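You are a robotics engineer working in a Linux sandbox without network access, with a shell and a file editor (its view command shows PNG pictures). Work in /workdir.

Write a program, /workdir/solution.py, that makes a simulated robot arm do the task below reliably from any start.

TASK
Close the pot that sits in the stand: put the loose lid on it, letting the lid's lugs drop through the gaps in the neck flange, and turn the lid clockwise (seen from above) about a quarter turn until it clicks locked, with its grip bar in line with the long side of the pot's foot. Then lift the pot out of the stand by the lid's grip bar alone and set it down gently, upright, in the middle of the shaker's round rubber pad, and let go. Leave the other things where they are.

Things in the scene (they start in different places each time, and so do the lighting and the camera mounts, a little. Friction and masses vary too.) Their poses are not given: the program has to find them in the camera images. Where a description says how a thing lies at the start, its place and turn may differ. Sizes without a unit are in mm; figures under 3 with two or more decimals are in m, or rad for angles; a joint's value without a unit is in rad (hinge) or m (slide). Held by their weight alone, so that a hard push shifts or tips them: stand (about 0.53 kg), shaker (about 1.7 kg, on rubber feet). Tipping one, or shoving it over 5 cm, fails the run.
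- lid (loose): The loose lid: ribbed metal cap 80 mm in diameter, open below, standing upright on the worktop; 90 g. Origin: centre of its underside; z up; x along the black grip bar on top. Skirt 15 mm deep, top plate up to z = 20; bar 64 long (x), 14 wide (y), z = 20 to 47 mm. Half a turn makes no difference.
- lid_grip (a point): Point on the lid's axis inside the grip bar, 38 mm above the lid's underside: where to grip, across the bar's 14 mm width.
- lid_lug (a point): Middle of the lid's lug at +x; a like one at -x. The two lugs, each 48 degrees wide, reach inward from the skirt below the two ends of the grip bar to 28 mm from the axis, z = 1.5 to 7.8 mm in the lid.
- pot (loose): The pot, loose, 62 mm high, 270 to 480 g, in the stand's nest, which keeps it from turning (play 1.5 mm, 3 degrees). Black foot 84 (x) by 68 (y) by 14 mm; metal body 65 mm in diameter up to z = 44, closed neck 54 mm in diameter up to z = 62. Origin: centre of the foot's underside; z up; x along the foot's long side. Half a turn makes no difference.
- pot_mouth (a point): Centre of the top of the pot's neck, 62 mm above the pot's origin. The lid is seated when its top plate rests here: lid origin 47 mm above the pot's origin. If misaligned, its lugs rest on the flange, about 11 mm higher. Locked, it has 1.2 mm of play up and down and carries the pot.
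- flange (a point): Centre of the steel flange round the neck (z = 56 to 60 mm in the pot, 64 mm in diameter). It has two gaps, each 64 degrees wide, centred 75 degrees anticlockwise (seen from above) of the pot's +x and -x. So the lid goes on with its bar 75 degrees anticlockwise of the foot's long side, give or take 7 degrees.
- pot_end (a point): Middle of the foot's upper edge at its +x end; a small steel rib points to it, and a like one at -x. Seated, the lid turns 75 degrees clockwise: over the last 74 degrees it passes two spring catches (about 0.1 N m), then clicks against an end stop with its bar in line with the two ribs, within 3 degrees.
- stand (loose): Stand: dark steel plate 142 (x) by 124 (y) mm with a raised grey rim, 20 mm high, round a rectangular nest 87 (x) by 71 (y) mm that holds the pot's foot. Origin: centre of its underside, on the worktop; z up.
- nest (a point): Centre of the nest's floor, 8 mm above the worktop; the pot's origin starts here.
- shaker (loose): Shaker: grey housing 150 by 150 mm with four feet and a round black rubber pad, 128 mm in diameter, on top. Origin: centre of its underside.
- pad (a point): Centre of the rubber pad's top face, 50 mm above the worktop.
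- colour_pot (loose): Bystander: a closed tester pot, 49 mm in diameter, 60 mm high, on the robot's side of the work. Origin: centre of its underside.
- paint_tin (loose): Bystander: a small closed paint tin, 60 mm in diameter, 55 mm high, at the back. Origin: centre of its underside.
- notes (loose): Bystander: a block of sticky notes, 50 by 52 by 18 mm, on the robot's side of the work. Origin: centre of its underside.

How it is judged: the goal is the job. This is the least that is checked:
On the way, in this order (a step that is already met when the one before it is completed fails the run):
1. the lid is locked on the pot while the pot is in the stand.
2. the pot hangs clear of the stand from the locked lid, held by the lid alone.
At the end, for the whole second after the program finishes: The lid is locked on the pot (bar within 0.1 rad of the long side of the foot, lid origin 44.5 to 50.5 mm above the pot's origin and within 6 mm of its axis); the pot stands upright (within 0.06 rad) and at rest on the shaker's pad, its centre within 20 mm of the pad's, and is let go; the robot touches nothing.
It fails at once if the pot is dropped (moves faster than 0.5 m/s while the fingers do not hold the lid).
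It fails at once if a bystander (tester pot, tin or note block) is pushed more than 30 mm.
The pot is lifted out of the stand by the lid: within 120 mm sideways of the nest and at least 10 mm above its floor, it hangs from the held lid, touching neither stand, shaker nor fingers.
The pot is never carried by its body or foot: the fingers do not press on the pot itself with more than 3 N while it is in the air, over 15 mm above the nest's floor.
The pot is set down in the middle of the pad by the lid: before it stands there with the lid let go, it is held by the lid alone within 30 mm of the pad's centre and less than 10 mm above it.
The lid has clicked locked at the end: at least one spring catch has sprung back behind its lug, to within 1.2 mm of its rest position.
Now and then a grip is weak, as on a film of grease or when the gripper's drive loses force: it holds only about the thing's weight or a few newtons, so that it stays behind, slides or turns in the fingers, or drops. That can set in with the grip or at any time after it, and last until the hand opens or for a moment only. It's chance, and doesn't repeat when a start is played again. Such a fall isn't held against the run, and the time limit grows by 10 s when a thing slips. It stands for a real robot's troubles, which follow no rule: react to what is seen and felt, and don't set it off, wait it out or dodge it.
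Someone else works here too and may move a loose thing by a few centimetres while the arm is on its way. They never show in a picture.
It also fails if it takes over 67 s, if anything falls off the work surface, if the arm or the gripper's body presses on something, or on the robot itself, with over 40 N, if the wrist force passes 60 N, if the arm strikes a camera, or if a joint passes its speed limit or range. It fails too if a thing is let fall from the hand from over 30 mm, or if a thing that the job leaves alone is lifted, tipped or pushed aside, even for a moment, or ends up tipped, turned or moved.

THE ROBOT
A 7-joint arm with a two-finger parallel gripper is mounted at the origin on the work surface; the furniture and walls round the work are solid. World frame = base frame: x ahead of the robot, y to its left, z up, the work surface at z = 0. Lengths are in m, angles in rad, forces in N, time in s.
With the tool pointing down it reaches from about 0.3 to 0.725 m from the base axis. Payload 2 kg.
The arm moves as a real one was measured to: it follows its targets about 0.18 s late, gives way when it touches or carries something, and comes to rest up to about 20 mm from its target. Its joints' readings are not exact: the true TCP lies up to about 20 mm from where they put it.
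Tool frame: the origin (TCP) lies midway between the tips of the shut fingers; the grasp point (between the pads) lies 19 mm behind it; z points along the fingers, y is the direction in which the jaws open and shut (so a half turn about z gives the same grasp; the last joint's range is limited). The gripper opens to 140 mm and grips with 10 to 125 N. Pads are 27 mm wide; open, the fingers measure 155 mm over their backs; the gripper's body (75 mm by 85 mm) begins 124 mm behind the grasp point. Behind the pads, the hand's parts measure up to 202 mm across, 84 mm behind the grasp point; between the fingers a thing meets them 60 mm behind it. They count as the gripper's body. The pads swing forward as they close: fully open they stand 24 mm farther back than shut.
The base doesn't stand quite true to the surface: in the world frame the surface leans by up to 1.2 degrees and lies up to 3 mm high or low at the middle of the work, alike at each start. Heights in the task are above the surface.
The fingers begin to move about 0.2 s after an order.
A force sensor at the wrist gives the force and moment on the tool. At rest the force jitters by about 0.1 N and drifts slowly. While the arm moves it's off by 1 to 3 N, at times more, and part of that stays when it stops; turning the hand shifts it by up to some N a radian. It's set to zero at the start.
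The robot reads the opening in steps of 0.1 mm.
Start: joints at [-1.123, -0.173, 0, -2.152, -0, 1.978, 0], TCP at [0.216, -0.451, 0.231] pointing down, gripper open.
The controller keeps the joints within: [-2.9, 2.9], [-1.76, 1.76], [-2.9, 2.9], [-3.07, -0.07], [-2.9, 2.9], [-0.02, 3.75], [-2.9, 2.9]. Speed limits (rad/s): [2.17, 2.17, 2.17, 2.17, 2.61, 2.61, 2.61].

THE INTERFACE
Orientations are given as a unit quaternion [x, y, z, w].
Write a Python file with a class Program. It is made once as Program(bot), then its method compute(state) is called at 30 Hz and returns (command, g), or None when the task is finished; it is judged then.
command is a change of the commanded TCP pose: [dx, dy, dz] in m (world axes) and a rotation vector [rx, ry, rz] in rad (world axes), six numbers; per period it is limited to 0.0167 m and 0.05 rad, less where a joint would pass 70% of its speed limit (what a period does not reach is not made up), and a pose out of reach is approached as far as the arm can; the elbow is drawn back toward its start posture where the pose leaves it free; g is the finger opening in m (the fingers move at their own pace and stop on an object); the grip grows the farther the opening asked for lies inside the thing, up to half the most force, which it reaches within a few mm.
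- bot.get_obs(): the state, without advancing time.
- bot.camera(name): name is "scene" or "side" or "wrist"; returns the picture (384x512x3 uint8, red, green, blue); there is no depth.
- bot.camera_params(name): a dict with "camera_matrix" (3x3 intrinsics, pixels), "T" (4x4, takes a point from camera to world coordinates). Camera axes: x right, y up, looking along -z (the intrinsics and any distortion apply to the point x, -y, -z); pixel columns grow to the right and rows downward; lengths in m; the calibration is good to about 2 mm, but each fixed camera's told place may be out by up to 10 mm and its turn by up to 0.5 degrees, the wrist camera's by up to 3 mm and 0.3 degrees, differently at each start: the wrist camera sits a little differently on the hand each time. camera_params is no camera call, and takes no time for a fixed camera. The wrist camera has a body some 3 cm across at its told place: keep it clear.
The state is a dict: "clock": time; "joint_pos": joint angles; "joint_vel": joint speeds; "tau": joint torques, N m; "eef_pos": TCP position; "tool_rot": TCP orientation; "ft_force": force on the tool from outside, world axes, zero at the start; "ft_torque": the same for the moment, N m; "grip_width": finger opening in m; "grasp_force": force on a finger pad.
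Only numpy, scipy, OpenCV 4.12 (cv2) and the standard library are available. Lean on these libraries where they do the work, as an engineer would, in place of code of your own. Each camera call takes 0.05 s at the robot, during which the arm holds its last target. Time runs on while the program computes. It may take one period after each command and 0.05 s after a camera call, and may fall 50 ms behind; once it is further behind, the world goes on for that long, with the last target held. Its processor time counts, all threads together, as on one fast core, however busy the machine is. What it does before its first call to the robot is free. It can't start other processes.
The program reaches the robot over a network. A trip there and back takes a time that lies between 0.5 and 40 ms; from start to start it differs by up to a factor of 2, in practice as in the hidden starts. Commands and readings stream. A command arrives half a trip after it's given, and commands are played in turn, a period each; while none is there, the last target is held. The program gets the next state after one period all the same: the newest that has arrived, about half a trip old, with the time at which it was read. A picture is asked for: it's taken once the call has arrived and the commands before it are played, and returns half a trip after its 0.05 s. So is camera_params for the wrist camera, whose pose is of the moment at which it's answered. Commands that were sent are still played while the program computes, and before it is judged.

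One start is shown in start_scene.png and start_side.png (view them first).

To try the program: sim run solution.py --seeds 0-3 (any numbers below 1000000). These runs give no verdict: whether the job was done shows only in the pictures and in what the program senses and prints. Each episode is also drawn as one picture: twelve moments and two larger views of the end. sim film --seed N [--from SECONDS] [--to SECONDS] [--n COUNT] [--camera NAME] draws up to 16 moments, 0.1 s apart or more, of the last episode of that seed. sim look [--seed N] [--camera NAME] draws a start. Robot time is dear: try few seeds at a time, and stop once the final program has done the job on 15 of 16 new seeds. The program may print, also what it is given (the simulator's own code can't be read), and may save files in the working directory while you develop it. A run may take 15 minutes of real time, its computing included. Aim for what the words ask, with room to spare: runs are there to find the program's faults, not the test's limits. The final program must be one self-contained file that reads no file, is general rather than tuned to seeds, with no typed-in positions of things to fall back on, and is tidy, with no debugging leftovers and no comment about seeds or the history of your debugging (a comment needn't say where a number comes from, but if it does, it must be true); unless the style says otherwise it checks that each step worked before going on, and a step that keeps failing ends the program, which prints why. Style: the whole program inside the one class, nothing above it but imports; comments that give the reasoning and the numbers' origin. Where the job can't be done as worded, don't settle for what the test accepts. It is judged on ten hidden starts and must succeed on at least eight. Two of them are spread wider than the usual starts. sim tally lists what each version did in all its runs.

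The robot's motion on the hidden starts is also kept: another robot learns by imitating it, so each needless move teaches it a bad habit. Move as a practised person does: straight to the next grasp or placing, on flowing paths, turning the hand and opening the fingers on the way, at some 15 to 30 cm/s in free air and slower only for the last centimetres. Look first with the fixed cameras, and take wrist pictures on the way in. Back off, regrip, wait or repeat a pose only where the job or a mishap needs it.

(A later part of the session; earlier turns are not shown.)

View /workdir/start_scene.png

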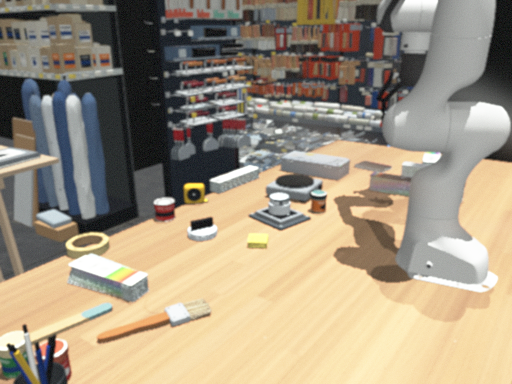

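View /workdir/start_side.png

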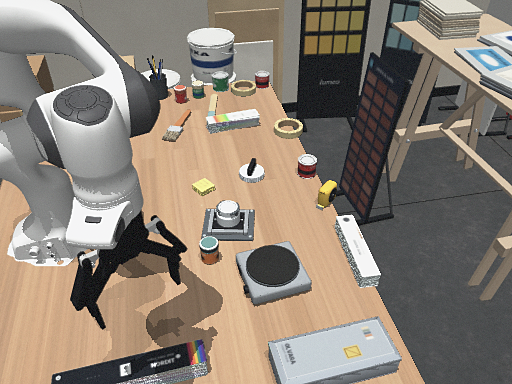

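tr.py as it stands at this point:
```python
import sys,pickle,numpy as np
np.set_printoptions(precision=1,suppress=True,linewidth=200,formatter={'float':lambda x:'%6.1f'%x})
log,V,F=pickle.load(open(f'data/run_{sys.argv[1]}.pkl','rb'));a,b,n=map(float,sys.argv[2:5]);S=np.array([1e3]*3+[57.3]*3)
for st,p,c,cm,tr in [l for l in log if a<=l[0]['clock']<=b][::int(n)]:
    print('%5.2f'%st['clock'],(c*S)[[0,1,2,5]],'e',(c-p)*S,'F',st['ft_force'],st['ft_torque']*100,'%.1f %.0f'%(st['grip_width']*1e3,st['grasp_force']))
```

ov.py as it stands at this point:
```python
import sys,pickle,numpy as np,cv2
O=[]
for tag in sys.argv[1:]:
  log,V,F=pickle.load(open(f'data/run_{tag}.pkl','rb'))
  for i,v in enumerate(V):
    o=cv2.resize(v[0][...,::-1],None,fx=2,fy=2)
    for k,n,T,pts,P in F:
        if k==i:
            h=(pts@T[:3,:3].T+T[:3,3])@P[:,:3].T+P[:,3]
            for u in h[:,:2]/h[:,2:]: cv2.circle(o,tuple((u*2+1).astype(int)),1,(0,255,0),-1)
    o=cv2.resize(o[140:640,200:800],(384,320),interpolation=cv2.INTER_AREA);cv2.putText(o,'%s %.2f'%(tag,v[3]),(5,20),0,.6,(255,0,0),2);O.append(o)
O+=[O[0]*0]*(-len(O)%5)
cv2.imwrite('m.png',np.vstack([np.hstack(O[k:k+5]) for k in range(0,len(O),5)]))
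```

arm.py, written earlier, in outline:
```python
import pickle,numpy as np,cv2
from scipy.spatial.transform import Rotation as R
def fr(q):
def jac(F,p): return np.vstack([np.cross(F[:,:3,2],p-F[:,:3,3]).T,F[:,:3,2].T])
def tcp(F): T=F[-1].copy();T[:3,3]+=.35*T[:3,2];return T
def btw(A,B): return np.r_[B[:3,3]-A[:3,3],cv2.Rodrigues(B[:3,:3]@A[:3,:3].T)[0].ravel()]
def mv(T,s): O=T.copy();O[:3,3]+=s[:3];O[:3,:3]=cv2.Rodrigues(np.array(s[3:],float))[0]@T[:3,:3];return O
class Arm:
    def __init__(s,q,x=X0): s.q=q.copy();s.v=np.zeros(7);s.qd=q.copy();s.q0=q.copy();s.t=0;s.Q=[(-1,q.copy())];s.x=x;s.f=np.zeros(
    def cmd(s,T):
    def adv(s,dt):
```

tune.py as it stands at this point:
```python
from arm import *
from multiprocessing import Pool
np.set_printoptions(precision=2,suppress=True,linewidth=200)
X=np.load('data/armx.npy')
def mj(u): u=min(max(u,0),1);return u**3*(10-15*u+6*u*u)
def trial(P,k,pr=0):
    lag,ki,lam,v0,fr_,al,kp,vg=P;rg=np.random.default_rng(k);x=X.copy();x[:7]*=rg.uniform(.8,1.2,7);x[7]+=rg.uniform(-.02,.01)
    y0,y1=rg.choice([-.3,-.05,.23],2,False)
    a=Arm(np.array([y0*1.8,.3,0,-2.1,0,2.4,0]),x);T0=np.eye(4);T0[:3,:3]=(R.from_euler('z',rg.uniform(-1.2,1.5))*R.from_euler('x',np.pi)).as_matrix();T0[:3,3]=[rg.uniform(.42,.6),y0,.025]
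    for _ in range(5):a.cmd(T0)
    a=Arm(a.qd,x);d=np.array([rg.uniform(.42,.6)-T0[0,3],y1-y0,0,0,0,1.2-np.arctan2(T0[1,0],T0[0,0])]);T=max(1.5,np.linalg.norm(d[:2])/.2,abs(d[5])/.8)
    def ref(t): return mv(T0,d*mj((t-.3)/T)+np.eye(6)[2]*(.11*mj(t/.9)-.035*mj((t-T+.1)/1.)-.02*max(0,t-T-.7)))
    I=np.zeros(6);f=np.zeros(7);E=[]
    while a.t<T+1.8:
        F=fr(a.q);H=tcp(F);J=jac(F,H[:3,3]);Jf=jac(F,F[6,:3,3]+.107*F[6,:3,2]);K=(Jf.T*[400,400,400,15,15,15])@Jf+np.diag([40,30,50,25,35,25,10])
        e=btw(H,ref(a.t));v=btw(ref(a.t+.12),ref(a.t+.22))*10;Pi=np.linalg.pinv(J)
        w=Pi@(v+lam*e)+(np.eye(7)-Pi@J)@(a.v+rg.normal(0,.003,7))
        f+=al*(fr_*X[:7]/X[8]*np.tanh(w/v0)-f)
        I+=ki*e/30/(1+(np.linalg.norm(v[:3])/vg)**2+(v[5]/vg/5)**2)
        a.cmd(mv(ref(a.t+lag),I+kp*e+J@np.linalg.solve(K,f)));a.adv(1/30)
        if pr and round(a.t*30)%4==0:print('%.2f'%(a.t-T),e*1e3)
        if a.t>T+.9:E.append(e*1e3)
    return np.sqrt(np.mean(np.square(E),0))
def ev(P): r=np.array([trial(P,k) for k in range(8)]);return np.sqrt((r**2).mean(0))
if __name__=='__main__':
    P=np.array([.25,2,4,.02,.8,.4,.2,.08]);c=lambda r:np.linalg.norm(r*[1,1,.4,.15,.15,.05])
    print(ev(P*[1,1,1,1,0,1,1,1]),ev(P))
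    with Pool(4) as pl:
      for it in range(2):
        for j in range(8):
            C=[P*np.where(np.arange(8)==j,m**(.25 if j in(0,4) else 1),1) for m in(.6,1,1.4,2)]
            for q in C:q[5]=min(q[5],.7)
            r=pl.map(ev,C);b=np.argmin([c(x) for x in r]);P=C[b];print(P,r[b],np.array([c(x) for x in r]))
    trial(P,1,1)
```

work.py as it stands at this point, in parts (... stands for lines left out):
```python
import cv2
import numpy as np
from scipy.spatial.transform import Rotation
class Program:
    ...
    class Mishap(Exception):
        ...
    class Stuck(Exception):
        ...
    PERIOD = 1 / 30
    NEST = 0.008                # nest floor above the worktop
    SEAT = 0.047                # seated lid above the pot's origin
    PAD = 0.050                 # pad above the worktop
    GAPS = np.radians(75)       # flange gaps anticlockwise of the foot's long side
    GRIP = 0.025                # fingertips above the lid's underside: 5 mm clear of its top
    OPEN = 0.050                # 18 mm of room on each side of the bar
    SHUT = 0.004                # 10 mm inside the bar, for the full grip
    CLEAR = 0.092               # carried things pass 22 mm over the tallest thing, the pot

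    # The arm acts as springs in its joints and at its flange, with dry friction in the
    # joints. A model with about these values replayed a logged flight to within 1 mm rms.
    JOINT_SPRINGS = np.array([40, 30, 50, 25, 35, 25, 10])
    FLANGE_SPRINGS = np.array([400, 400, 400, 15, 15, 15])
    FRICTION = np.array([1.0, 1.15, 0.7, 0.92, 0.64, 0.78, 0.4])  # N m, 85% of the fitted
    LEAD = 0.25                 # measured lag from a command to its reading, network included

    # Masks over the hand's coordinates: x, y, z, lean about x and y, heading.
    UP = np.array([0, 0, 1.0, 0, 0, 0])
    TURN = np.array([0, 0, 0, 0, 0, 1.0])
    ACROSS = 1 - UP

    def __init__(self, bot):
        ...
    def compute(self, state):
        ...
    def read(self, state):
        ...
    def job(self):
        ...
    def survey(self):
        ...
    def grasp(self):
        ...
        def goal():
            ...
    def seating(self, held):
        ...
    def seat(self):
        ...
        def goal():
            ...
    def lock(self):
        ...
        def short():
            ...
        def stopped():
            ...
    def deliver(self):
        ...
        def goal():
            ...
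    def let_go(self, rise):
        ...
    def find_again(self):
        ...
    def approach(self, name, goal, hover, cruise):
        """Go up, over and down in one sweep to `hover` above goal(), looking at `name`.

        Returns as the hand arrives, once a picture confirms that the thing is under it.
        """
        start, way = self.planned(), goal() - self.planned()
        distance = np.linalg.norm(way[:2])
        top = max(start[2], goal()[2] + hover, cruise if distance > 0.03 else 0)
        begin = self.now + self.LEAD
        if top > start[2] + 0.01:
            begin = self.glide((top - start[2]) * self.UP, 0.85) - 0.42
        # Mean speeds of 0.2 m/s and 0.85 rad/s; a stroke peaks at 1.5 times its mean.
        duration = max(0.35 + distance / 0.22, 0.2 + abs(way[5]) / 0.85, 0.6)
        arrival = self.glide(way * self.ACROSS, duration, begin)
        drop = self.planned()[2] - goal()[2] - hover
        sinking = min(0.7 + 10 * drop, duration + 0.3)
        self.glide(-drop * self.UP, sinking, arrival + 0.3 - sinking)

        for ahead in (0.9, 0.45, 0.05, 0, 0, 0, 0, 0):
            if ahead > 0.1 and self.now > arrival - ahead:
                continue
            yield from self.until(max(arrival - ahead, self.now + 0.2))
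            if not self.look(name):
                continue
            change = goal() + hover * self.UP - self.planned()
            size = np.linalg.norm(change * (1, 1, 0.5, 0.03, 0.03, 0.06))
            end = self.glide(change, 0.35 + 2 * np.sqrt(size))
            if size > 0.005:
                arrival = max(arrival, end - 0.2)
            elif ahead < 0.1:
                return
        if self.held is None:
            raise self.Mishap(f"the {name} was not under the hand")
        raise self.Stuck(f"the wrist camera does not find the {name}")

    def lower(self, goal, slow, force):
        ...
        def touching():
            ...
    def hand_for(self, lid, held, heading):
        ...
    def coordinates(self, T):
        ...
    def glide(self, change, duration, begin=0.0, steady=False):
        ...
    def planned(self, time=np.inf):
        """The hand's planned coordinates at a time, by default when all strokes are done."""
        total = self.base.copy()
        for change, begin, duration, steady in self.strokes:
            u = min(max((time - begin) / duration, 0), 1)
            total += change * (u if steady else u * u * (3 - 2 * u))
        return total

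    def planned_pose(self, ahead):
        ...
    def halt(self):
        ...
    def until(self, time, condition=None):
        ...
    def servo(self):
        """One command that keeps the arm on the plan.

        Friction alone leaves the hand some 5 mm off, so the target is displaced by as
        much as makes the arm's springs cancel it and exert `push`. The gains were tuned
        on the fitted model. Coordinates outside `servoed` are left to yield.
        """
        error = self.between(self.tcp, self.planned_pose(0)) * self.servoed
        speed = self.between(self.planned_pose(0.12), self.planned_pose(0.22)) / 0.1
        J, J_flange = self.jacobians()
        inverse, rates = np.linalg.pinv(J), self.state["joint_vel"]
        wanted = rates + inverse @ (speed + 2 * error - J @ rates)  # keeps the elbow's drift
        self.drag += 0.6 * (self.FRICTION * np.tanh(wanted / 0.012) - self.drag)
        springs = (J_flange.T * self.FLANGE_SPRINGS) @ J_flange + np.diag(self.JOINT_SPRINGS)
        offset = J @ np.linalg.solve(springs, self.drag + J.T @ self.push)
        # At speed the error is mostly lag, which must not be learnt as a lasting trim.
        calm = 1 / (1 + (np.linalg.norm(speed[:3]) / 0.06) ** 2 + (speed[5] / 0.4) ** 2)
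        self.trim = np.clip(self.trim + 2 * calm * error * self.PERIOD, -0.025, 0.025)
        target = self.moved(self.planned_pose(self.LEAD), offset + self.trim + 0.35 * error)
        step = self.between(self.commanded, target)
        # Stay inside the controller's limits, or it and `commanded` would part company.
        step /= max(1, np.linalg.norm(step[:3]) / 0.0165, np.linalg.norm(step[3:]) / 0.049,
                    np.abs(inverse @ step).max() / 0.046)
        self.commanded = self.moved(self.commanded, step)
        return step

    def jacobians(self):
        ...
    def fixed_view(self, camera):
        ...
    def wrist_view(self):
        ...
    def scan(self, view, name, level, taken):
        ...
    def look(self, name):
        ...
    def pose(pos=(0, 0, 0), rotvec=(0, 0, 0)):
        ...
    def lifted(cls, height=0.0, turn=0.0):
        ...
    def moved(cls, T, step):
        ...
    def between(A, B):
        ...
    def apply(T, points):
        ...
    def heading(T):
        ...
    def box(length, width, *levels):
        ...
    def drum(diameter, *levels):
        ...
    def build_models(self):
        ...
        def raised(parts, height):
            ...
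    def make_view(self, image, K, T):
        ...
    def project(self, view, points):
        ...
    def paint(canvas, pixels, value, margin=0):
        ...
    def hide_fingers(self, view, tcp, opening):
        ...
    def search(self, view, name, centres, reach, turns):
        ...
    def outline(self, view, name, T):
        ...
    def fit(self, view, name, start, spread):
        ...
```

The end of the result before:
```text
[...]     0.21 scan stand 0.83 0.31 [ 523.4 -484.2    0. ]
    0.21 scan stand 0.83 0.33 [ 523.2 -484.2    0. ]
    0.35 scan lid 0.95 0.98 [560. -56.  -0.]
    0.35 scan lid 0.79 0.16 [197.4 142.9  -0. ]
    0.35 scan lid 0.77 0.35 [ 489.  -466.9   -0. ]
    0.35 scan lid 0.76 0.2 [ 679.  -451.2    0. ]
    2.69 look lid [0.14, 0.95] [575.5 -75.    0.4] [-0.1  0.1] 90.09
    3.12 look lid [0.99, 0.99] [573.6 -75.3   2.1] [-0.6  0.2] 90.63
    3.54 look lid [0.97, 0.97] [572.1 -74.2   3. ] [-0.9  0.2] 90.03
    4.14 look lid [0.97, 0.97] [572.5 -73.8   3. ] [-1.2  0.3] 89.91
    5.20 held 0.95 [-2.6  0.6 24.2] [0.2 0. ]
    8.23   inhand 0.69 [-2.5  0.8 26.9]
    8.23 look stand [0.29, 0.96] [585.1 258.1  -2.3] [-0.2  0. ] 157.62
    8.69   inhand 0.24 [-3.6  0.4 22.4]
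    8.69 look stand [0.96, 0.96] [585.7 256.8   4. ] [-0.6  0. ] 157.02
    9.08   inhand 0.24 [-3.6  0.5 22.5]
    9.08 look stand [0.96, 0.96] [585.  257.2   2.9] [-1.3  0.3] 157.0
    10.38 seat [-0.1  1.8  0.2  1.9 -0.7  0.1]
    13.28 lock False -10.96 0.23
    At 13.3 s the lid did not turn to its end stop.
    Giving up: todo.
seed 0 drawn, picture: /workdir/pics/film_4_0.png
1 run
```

```bash
cd /workdir; python3 tr.py 6033 3.4 6.2 4; python3 tr.py 6033 8.8 14 2; python3 ov.py 6033
```

View /workdir/m.png

```text
 3.42 [ 569.1  -69.7   94.5  -89.6] e [  -2.9    2.0   -1.3   -0.1    0.1    0.3] F [  -0.5    0.1    0.2] [   8.1  -12.6    0.6] 50.0 0
 3.64 [ 575.2  -78.1   82.7  -90.0] e [   1.2   -3.0   -5.4    0.2    0.3   -0.4] F [  -0.1   -0.7   -1.5] [  -1.9   -7.8    0.2] 50.0 0
 3.77 [ 575.3  -77.1   82.1  -89.7] e [   1.9   -1.9   -5.0    0.2    0.4   -0.3] F [   0.2   -0.4   -0.1] [   2.9   -6.6    0.3] 50.0 0
 3.91 [ 575.6  -75.2   82.5  -89.4] e [   2.5   -0.2   -2.1   -0.1    0.2    0.0] F [   0.3    0.2    0.4] [   6.5   -5.9    0.2] 50.0 0
 4.14 [ 573.4  -74.5   69.9  -89.6] e [   1.5   -0.3    2.1   -0.4   -0.1    0.3] F [   0.1   -0.8    0.1] [   9.0   -4.0    0.8] 50.0 0
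 4.28 [ 570.9  -74.7   58.2  -89.8] e [  -0.8   -0.6    3.5   -0.2    0.1    0.2] F [  -0.0   -0.1    0.5] [   6.7    5.2    0.7] 50.0 0
 4.41 [ 571.2  -75.0   45.5  -89.9] e [  -0.5   -0.9    3.4   -0.2   -0.1    0.0] F [  -0.7    0.7    0.2] [   6.2   -3.4    0.5] 50.0 0
 4.54 [ 571.4  -74.7   31.6  -90.0] e [  -0.4   -0.8   -0.9   -0.1    0.0    0.0] F [   0.5    0.6   -0.9] [   3.4   -3.3    0.2] 50.0 0
 4.67 [ 573.5  -74.0   26.8  -90.0] e [   1.5   -0.2   -1.3   -0.0   -0.1    0.1] F [  -0.2   -0.1    0.2] [  10.9   -5.1   -2.6] 50.0 0
 4.81 [ 573.4  -73.4   26.7  -89.9] e [   1.4    0.2   -1.4   -0.0    0.0    0.2] F [   1.7   -0.3    4.7] [   3.1  -73.0    3.8] 46.0 3
 4.94 [ 574.1  -74.2   28.3  -89.9] e [   2.1   -0.5    0.2   -0.2   -0.1    0.2] F [  -1.8    1.2   13.2] [  43.1   30.9    8.6] 13.2 15
 5.08 [ 573.9  -74.1   29.3  -90.2] e [   1.9   -0.4    1.2   -0.2   -0.2   -0.1] F [   0.4   -0.3   -1.2] [   5.3   -8.6   -0.4] 11.3 64
 5.30 [ 573.0  -73.9   28.7  -90.2] e [   1.0   -0.3    0.7   -0.1   -0.1   -0.1] F [   0.3   -0.2    1.9] [   2.2  -27.5   -0.1] 11.3 64
 5.43 [ 573.0  -74.0   28.8  -90.2] e [   1.0   -0.3    0.7   -0.1   -0.1   -0.1] F [   0.2   -0.1    0.5] [   3.5  -21.4   -0.1] 11.3 64
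 5.57 [ 571.4  -73.8   29.6  -90.2] e [  -0.6   -0.1   -3.0   -0.0    0.2   -0.1] F [  -0.4   -0.3   -1.6] [   5.8   -3.2   -0.2] 11.3 64
 5.70 [ 569.7  -74.0   37.7  -90.2] e [  -2.2   -0.3   -8.9    0.0    0.6   -0.1] F [  -0.1   -0.3   -1.9] [   5.4   -2.3   -0.3] 11.3 64
 5.83 [ 571.3  -74.5   56.8  -90.2] e [  -0.7   -0.8   -9.2   -0.0    0.6   -0.1] F [   0.7   -0.7   -2.0] [   5.1   -7.8    0.5] 11.3 64
 5.97 [ 573.0  -74.1   81.9  -89.7] e [   1.0   -1.1   -4.8   -0.1    0.4    0.0] F [   1.5   -0.4    0.6] [  -0.7   -8.6   -0.6] 11.3 64
 6.10 [ 572.9  -69.6  104.4  -88.1] e [   1.0   -0.7   -0.1   -0.1    0.2   -0.0] F [   0.5    0.2    0.3] [  -0.3   -5.4   -0.3] 11.3 64
 8.82 [ 570.0  261.7  114.9   50.9] e [  -5.2    3.6    0.3    0.5   -0.1   -0.3] F [  -1.3    0.5   -1.8] [  -0.8   -0.1   -0.2] 11.3 64
 8.89 [ 573.3  262.7  113.9   51.8] e [  -5.3    2.9    0.2    0.4   -0.1   -0.3] F [  -1.4   -0.5   -1.0] [  -4.7   -2.5    1.6] 11.3 64
 8.96 [ 577.5  262.6  112.8   52.3] e [  -4.2    1.9   -0.0    0.4   -0.1   -0.2] F [  -1.2   -0.9   -0.9] [  -7.5   -7.0    2.2] 11.3 64
 9.12 [ 586.5  260.1  110.3   52.2] e [   0.7   -0.0   -2.5    0.3   -0.0   -0.1] F [  -0.4   -0.9   -1.1] [ -13.3  -17.2   -0.3] 11.3 64
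 9.18 [ 588.3  259.2  110.3   52.1] e [   2.4   -0.6   -3.4    0.3   -0.0   -0.1] F [  -0.2   -0.8   -1.1] [ -14.6  -14.6   -0.1] 11.3 64
 9.25 [ 588.9  259.0  110.9   52.1] e [   2.9   -0.5   -3.8    0.2    0.0    0.0] F [  -0.2   -0.6   -0.5] [ -13.1  -16.5    0.9] 11.3 64
 9.32 [ 588.9  259.4  111.4   52.2] e [   2.9    0.1   -4.2    0.2    0.0    0.2] F [  -0.7   -0.7   -0.9] [ -14.7   -4.6    1.2] 11.3 64
 9.38 [ 588.6  259.8  111.6   52.2] e [   2.7    0.6   -3.1    0.1    0.0    0.3] F [  -0.4   -0.4   -0.4] [ -10.7   -8.7    0.6] 11.3 64
 9.45 [ 588.2  260.2  110.6   52.3] e [   2.6    0.9   -1.2    0.0    0.0    0.4] F [  -0.6   -0.4   -0.0] [ -10.5   -6.7    1.3] 11.3 64
 9.52 [ 588.0  260.8  108.4   52.4] e [   2.7    1.3    0.0   -0.0   -0.0    0.5] F [  -0.6   -0.3   -0.9] [  -9.1   -8.8    0.4] 11.3 64
 9.58 [ 587.4  261.3  105.2   52.4] e [   2.4    1.6    0.5   -0.0   -0.0    0.5] F [  -0.4   -0.4   -0.6] [  -8.3   -6.0    1.4] 11.3 64
 9.65 [ 586.4  261.6  101.5   52.4] e [   1.7    1.8    0.4    0.0    0.0    0.5] F [  -0.3   -1.0   -0.7] [  -8.5   -3.9    0.8] 11.3 64
 9.72 [ 585.2  261.5   98.0   52.4] e [   0.8    1.6   -0.0    0.0    0.1    0.5] F [  -1.2   -0.6   -1.6] [  -8.6   -3.6    1.2] 11.3 64
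 9.78 [ 584.0  261.1   95.1   52.4] e [  -0.3    1.1   -0.8    0.1    0.1    0.5] F [  -0.9   -0.5   -1.2] [ -10.4   -1.2    0.7] 11.3 64
 9.85 [ 583.7  260.9   93.1   52.3] e [  -0.6    0.9   -1.1    0.1    0.1    0.4] F [  -0.7    0.0    0.7] [  14.4    1.1    1.5] 11.3 64
 9.92 [ 583.6  261.0   91.8   52.2] e [  -0.7    1.1   -0.7    0.2    0.0    0.3] F [  -0.9    0.2   -0.7] [  14.5    0.7    0.3] 11.3 64
 9.98 [ 583.6  261.1   90.7   52.1] e [  -0.7    1.1   -0.1    0.2   -0.0    0.2] F [  -1.2    0.1   -0.7] [  12.8    1.5    0.9] 11.3 64
10.05 [ 583.6  261.1   89.6   52.1] e [  -0.7    1.2    0.4    0.2   -0.0    0.2] F [  -1.1    0.6   -0.7] [  16.8    5.5    0.7] 11.3 64
10.12 [ 583.7  261.2   88.4   52.0] e [  -0.6    1.2    0.8    0.1   -0.0    0.1] F [  -0.5    0.3   -0.7] [  16.0    6.4   -0.1] 11.3 64
10.18 [ 583.7  261.3   86.8   52.0] e [  -0.6    1.3    1.0    0.1    0.0    0.1] F [  -0.9    0.6   -0.6] [  17.9    7.8   -0.1] 11.3 64
10.25 [ 583.8  261.4   85.0   52.0] e [  -0.5    1.4    0.9    0.1    0.0    0.1] F [  -1.4    0.5   -0.5] [  22.1    2.9    1.1] 11.3 64
10.32 [ 584.1  261.5   83.1   51.9] e [  -0.2    1.6    0.6    0.1   -0.0    0.0] F [  -0.9    0.0   -0.6] [  23.6    7.4    0.8] 11.3 64
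10.38 [ 584.2  261.8   82.3   51.9] e [   0.0    0.0    0.0    0.0    0.0    0.0] F [  -2.8   -0.2    4.6] [  -9.5   65.5   -1.5] 11.3 64
10.45 [ 584.2  261.8   82.3   51.9] e [  -0.0    0.0   -0.1   -0.0   -0.0   -0.0] F [  -2.8    0.1    6.7] [  -9.4   65.9   -0.9] 11.3 65
10.52 [ 584.1  261.8   82.2   51.9] e [  -0.0    0.0   -0.1   -0.1   -0.0   -0.0] F [  -2.8   -0.3    7.9] [ -21.8   70.9   -0.4] 11.3 65
10.58 [ 584.1  261.8   82.2   51.8] e [  -0.1    0.1   -0.1   -0.1   -0.0   -0.1] F [  -2.3   -0.6    7.6] [ -32.5   48.4    3.1] 11.3 65
10.65 [ 584.1  261.8   82.2   51.7] e [  -0.1    0.1   -0.1   -0.1   -0.0   -0.2] F [  -1.5   -0.3    7.7] [ -20.7   26.2    4.4] 11.3 65
10.72 [ 584.0  261.8   82.2   51.2] e [  -0.2    0.0   -0.1   -0.0    0.0   -0.1] F [  -0.5    0.2    7.5] [   4.4  -10.0    6.6] 11.3 65
10.78 [ 584.0  261.7   82.2   50.1] e [  -0.2    0.0   -0.1   -0.0    0.0   -0.0] F [  -0.4    0.4    6.3] [  21.1  -38.7    7.5] 11.3 65
10.85 [ 584.1  261.5   82.3   48.4] e [  -0.2   -0.1   -0.1   -0.1    0.0    0.1] F [  -0.3    0.1    5.8] [   7.6  -34.8    9.5] 11.3 65
10.92 [ 584.2  261.1   82.2   46.1] e [  -0.1   -0.4   -0.1   -0.1   -0.0    0.3] F [  -0.1   -0.2    6.2] [  -7.1   -5.3   13.0] 11.3 65
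10.98 [ 584.3  260.9   82.2   43.4] e [  -0.1   -0.5   -0.1   -0.2   -0.0    0.5] F [  -0.4   -0.1    6.2] [  -8.2   -5.9   11.6] 11.3 65
11.05 [ 584.4  260.5   82.2   40.2] e [  -0.1   -0.7   -0.1   -0.2   -0.0    0.7] F [   0.5    0.4    6.5] [  -7.1   -9.0    9.8] 11.3 65
11.12 [ 584.4  260.2   82.2   36.6] e [  -0.1   -0.9   -0.2   -0.3   -0.0    0.8] F [  -1.0   -0.5    6.1] [  -5.2  -11.5    8.7] 11.3 65
11.18 [ 584.6  259.9   82.1   32.7] e [  -0.0   -1.0   -0.2   -0.3   -0.1    0.8] F [  -0.9    0.6    5.5] [  -6.3  -16.7    6.6] 11.3 65
11.25 [ 584.9  259.6   82.1   28.5] e [   0.2   -1.2   -0.2   -0.4   -0.1    0.8] F [  -0.3    0.7    6.4] [  -3.6  -14.0    6.4] 11.3 65
11.32 [ 585.1  259.3   82.1   24.2] e [   0.3   -1.3   -0.2   -0.4   -0.1    0.9] F [  -0.8   -0.4    6.0] [  -8.7  -13.6    5.7] 11.3 65
11.38 [ 585.4  258.8   82.1   19.8] e [   0.5   -1.6   -0.2   -0.5   -0.1    0.9] F [  -0.4   -0.2    5.8] [ -10.3  -11.2    6.0] 11.3 65
11.45 [ 585.5  258.5   82.1   15.4] e [   0.6   -1.7   -0.2   -0.5   -0.2    1.0] F [  -0.5   -0.4    5.0] [ -14.4    3.1    6.1] 11.3 65
11.52 [ 585.7  258.2   82.1   11.0] e [   0.7   -1.9   -0.3   -0.5   -0.2    1.0] F [  -0.7   -0.3    5.3] [ -18.0    4.7    5.2] 11.3 65
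11.58 [ 585.8  257.8   82.1    6.7] e [   0.7   -2.1   -0.3   -0.6   -0.2    1.0] F [  -1.5    0.1    6.4] [ -23.3   28.3    5.9] 11.3 65
11.65 [ 585.9  257.5   82.0    2.5] e [   0.6   -2.2   -0.3   -0.6   -0.2    1.1] F [  -1.0   -0.5    8.0] [ -31.1   40.3    6.0] 11.3 65
11.72 [ 585.8  257.1   82.0   -1.4] e [   0.5   -2.4   -0.3   -0.7   -0.2    1.0] F [  -1.2   -0.9    7.2] [ -27.1   37.0    6.2] 11.3 65
11.78 [ 585.8  256.8   82.0   -5.4] e [   0.4   -2.6   -0.4   -0.7   -0.2    0.7] F [  -0.8   -1.0    6.9] [ -26.6   37.3    4.7] 11.3 65
11.85 [ 585.7  256.4   82.0   -9.1] e [   0.2   -2.9   -0.4   -0.8   -0.1    0.9] F [  -1.6   -1.1    7.2] [ -26.4   42.3    4.0] 11.3 65
11.92 [ 585.6  256.0   82.0  -12.6] e [   0.0   -3.2   -0.4   -0.8   -0.1    1.0] F [  -0.4   -0.6    7.4] [ -20.0   43.8    3.0] 11.3 65
11.98 [ 585.5  255.8   82.0  -15.6] e [  -0.1   -3.3   -0.3   -0.8   -0.1    1.0] F [  -1.1   -0.8    6.8] [ -18.1   48.1    1.8] 11.3 65
12.05 [ 585.5  255.8   82.0  -18.2] e [  -0.2   -3.2   -0.3   -0.8   -0.1    0.9] F [  -1.6   -0.4    5.9] [ -14.3   52.0    0.7] 11.3 65
12.12 [ 585.4  255.9   82.0  -20.1] e [  -0.3   -3.1   -0.3   -0.8   -0.1    0.8] F [  -1.7   -0.6    6.8] [  -8.0   64.6   -0.2] 11.3 65
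12.18 [ 585.2  256.1   82.1  -21.5] e [  -0.4   -2.9   -0.3   -0.8   -0.1    0.5] F [  -1.9   -0.2    6.1] [  -0.4   69.2    0.0] 11.3 65
12.25 [ 585.1  256.4   82.1  -22.7] e [  -0.5   -2.6   -0.3   -0.8   -0.1    0.1] F [  -2.1    0.5    5.7] [   7.5   67.6   -0.3] 11.3 65
12.32 [ 585.0  256.6   82.1  -23.6] e [  -0.6   -2.4   -0.3   -0.8   -0.1   -0.1] F [  -1.8    0.1    5.3] [  -1.7   58.4    3.7] 11.3 65
12.38 [ 585.0  256.4   82.1  -24.4] e [  -0.7   -2.6   -0.3   -0.8   -0.1   -0.1] F [  -3.2   -0.1    6.9] [  -1.5   94.0    9.1] 11.3 65
12.45 [ 585.0  256.3   82.1  -25.1] e [  -0.6   -2.7   -0.3   -0.8   -0.1   -0.0] F [  -3.2   -0.1    7.3] [   2.1   89.9    9.0] 11.3 65
12.52 [ 585.1  256.2   82.1  -25.7] e [  -0.6   -2.8   -0.3   -0.8   -0.1    0.1] F [  -3.1   -0.2    7.6] [ -10.0  110.0   11.6] 11.3 65
12.58 [ 584.8  256.0   82.0  -26.4] e [  -0.8   -3.0   -0.3   -0.9   -0.0    0.1] F [  -3.5   -0.6    8.9] [ -15.9  122.5   14.6] 11.3 65
12.65 [ 584.7  255.8   82.0  -27.1] e [  -1.0   -3.1   -0.3   -0.9    0.0    0.2] F [  -2.5   -0.4    8.0] [  -7.4   83.2   22.0] 11.3 65
12.72 [ 584.7  255.7   82.0  -27.8] e [  -0.9   -3.2   -0.3   -0.9   -0.0    0.3] F [  -1.3    0.1    6.4] [  20.9   35.7   22.4] 11.3 65
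12.78 [ 584.8  255.7   82.0  -28.5] e [  -0.9   -3.3   -0.3   -0.9   -0.0    0.3] F [  -1.1    0.6    6.7] [  25.2   27.4   21.7] 11.3 65
12.85 [ 584.8  255.6   82.0  -29.3] e [  -0.9   -3.4   -0.3   -0.9   -0.0    0.3] F [  -1.0    0.2    6.8] [  23.3   27.1   21.9] 11.3 65
12.92 [ 584.8  255.5   82.0  -30.1] e [  -0.8   -3.5   -0.3   -0.9   -0.0    0.2] F [  -0.9   -0.2    6.7] [  23.2   27.4   21.6] 11.3 65
12.98 [ 584.9  255.4   82.1  -30.9] e [  -0.8   -3.5   -0.3   -0.9   -0.0    0.2] F [  -0.8   -0.2    7.2] [  25.0   28.3   22.5] 11.3 65
13.05 [ 584.9  255.4   82.1  -31.7] e [  -0.8   -3.6   -0.3   -0.9   -0.0    0.2] F [  -0.7   -0.1    7.0] [  24.6   28.9   22.3] 11.3 65
13.12 [ 584.9  255.3   82.1  -32.5] e [  -0.7   -3.6   -0.3   -0.9   -0.0    0.2] F [  -1.1    0.4    7.1] [  25.3   29.3   22.3] 11.3 65
13.18 [ 585.0  255.3   82.1  -33.3] e [  -0.7   -3.7   -0.3   -0.9   -0.0    0.2] F [  -0.9    0.3    7.1] [  23.9   28.1   21.4] 11.3 65
13.25 [ 585.0  255.2   82.1  -33.9] e [  -0.7   -3.8   -0.3   -0.9   -0.0    0.3] F [  -1.0    0.1    6.9] [  26.8   30.0   22.0] 11.3 65
13.32 [ 585.0  255.2   82.1  -34.2] e [   0.0   -0.0    0.0   -0.0   -0.0   -0.1] F [  -1.1   -0.1    6.9] [  32.9   33.2   21.6] 11.3 65
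13.38 [ 585.0  255.2   82.1  -34.3] e [   0.0   -0.0    0.0   -0.0   -0.0   -0.2] F [  -1.2    0.2    6.8] [  32.3   32.5   22.5] 11.3 65
13.45 [ 585.2  255.3   82.4  -34.3] e [   0.2    0.1    0.3    0.0   -0.0   -0.2] F [  -1.3    0.4    1.3] [  20.5   23.8   13.3] 11.3 64
13.52 [ 585.2  255.3   82.4  -34.3] e [   0.2    0.1    0.3    0.0   -0.0   -0.2] F [  -1.2    0.4    1.6] [  18.9   22.2   13.7] 11.3 64
13.58 [ 585.2  255.2   82.4  -34.3] e [   0.2    0.0    0.3    0.0   -0.0   -0.2] F [   0.1    0.2   -0.0] [  11.0   -9.8    1.0] 23.3 0
13.65 [ 585.2  255.2   82.4  -34.3] e [   0.2    0.0    0.3    0.0   -0.0   -0.2] F [  -0.8   -0.2   -0.6] [   4.0    6.8   -0.6] 39.9 0
13.72 [ 585.2  255.2   82.4  -34.3] e [   0.2    0.0    0.3    0.0   -0.0   -0.2] F [  -0.8   -0.2   -0.4] [   3.3    6.9   -0.2] 49.8 0
13.78 [ 585.2  255.2   82.4  -34.3] e [   0.2    0.0    0.3    0.0   -0.0   -0.2] F [  -0.4   -0.1    0.1] [   5.3    3.1   -0.2] 50.0 0
13.85 [ 585.3  255.2   82.5  -34.3] e [   0.3    0.0    0.3    0.0   -0.0   -0.2] F [  -0.7   -0.0   -0.6] [   7.5    2.6    0.2] 50.0 0
13.92 [ 585.2  255.0   84.0  -34.3] e [   0.2   -0.2   -1.2   -0.1    0.0   -0.2] F [  -1.1   -0.4   -1.4] [   7.2    4.6    0.2] 50.0 0
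13.98 [ 585.3  254.6   88.2  -34.2] e [   0.3   -0.6   -3.4   -0.2    0.1   -0.2] F [  -1.0    0.1   -0.2] [   7.6    3.2    0.2] 50.0 0
```

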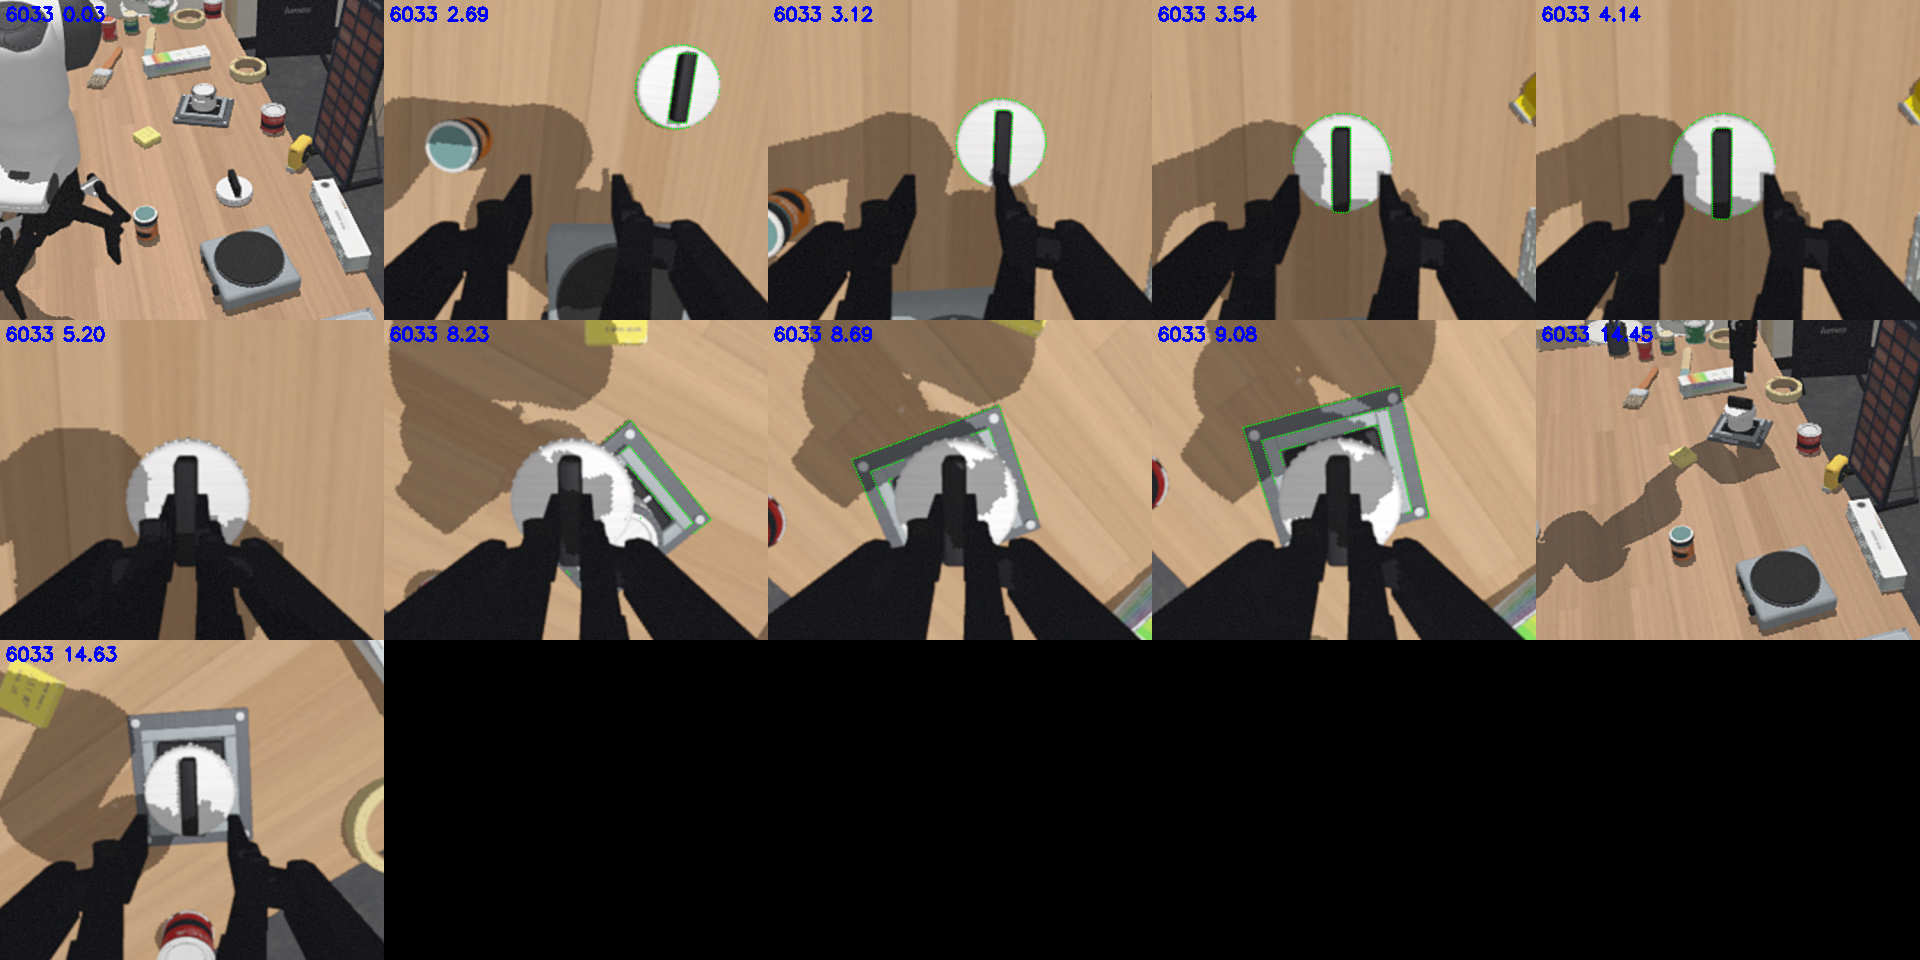

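```bash
cd /workdir; export OMP_NUM_THREADS=1; cat > tune2.py <<'E'
from arm import *
from multiprocessing import Pool
np.set_printoptions(precision=2,suppress=True,linewidth=200)
X=np.load('data/armx.npy');SRC=open('work.py').read()
def trial(P,k):
    rg=np.random.default_rng(k);x=X.copy();x[:7]*=rg.uniform(.85,1.15,7);x[7]+=rg.uniform(-.015,.005)
    y0,y1=rg.choice([-.3,-.05,.23],2,False)
    a=Arm(np.array([y0*1.8,.3,0,-2.1,0,2.4,0]),x);T0=np.eye(4);T0[:3,:3]=(R.from_euler('z',rg.uniform(-1.2,1.5))*R.from_euler('x',np.pi)).as_matrix();T0[:3,3]=[rg.uniform(.42,.6),y0,.025]
    for _ in range(5):a.cmd(T0)
    a=Arm(a.qd,x);g=np.array([rg.uniform(.42,.6),y1,.082,0,0,1.2])
    class B:
        def get_obs(s):
            H=tcp(fr(a.q));return dict(clock=a.t,eef_pos=H[:3,3],tool_rot=R.from_matrix(H[:3,:3]).as_quat(),ft_force=np.zeros(3),ft_torque=np.zeros(3),joint_pos=a.q,joint_vel=a.v+rg.normal(0,.003,7),grip_width=.012,grasp_force=60)
        def camera_params(s,n): return dict(camera_matrix=0,T=np.eye(4))
    b=B();p=P(b);n=[0]
    def look(name):
        a.adv(.095);p.read(b.get_obs());g[:3]+=rg.normal(0,[.012,.002,.0007][min(n[0],2)],3)*[1,1,.3];n[0]+=1;return True
    p.look=look
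    def sc():
        yield from p.approach('stand',lambda:g,.033,.117);yield from p.lower(g,.015,5)
    p.script=sc();C=p.tcp;E=[]
    while not(n[0]>2 and p.tcp[2,3]-g[2]<.0135):
        C=mv(C,p.compute(b.get_obs())[0]);a.cmd(C);a.adv(1/30);E.append((p.coordinates(p.tcp)-p.planned(p.now))*1e3)
    return np.r_[E[-1],np.abs(E[-30:]).max(0)[:3],a.t]
V={'mj':("u * u * (3 - 2 * u)","u**3*(10-15*u+6*u*u)"),
'calm':("calm = 1 /","speed=np.maximum(abs(speed),abs(self.between(self.planned_pose(-.2),self.planned_pose(0)))/.2);calm = 1 /"),
'late':("arrival + 0.3 - sinking","arrival + 0.6 - sinking"),
'acc':("offset + self.trim","offset+.006*np.array([1,1,1,0,0,0])*(self.planned(self.now+.25)-2*self.planned(self.now+.15)+self.planned(self.now+.05))/.01 + self.trim"),
'l27':("LEAD = 0.25","LEAD = 0.27"),'l29':("LEAD = 0.25","LEAD = 0.29"),'kp0':("0.35 * error","0.1*error"),'kpc':("0.35 * error","0.4*calm*error"),'kp6':("0.35 * error","0.7*calm*error"),'ki3':("2 * calm","3*calm"),'lam':("speed + 2 * error","speed+4*error")}
def ev(ks):
    s=SRC
    for k in ks.split(): assert V[k][0] in s;s=s.replace(*V[k])
    d={};exec(s,d);return ks,np.sqrt(np.mean([trial(d['Program'],k)**2 for k in range(16)],0))
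if __name__=='__main__':
    for r in Pool(4).map(ev,['','mj','calm','mj calm']+['mj calm late '+k for k in('','acc','l27','l29','kp0','kpc','kp6','ki3','lam','l27 kpc acc','l27 kpc','l27 kp6 lam')]):print('%-28s'%r[0],r[1])
E
python3 tune2.py
```

```text
                             [0.85 1.04 1.15 1.62 2.48 1.67 3.61 9.71 2.89 3.65]
mj                           [ 1.02  1.78  1.31  2.15  2.51  3.28  4.81 20.66  3.29  3.66]
calm                         [0.77 0.75 1.44 1.5  2.58 1.95 3.08 9.64 2.95 3.64]
mj calm                      [ 1.    1.8   1.47  2.05  2.61  2.65  4.37 21.16  3.5   3.64]
mj calm late                 [ 0.92  1.78  1.63  2.18  2.76  2.83  4.38 21.16  3.63  3.63]
mj calm late acc             [ 0.87  1.73  0.97  2.22  3.16  2.7   3.96 19.58  3.41  3.66]
mj calm late l27             [ 0.91  1.23  1.66  1.86  2.42  2.91  2.94 17.06  3.64  3.66]
mj calm late l29             [ 0.62  1.01  1.93  1.82  2.47  2.82  4.13 16.66  3.99  3.69]
mj calm late kp0             [ 0.97  1.85  1.47  1.99  3.23  4.89  4.08 20.24  3.69  3.64]
mj calm late kpc             [ 0.93  1.46  1.49  1.96  2.99  3.15  4.25 19.99  3.72  3.64]
mj calm late kp6             [ 0.86  1.33  1.6   2.04  2.63  2.07  4.56 20.33  3.69  3.63]
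mj calm late ki3             [ 1.27  2.13  1.37  1.94  2.24  2.88  4.42 21.12  3.42  3.65]
mj calm late lam             [ 1.    1.99  1.82  1.99  2.59  2.83  4.19 18.7   3.68  3.64]
mj calm late l27 kpc acc     [ 0.77  1.14  0.94  1.77  2.97  1.85  3.44 14.54  3.68  3.69]
mj calm late l27 kpc         [ 0.91  1.04  1.52  1.52  2.68  2.43  3.1  16.37  3.65  3.67]
mj calm late l27 kp6 lam     [ 0.66  1.49  1.62  1.82  2.62  2.65  3.08 16.48  3.71  3.66]
```

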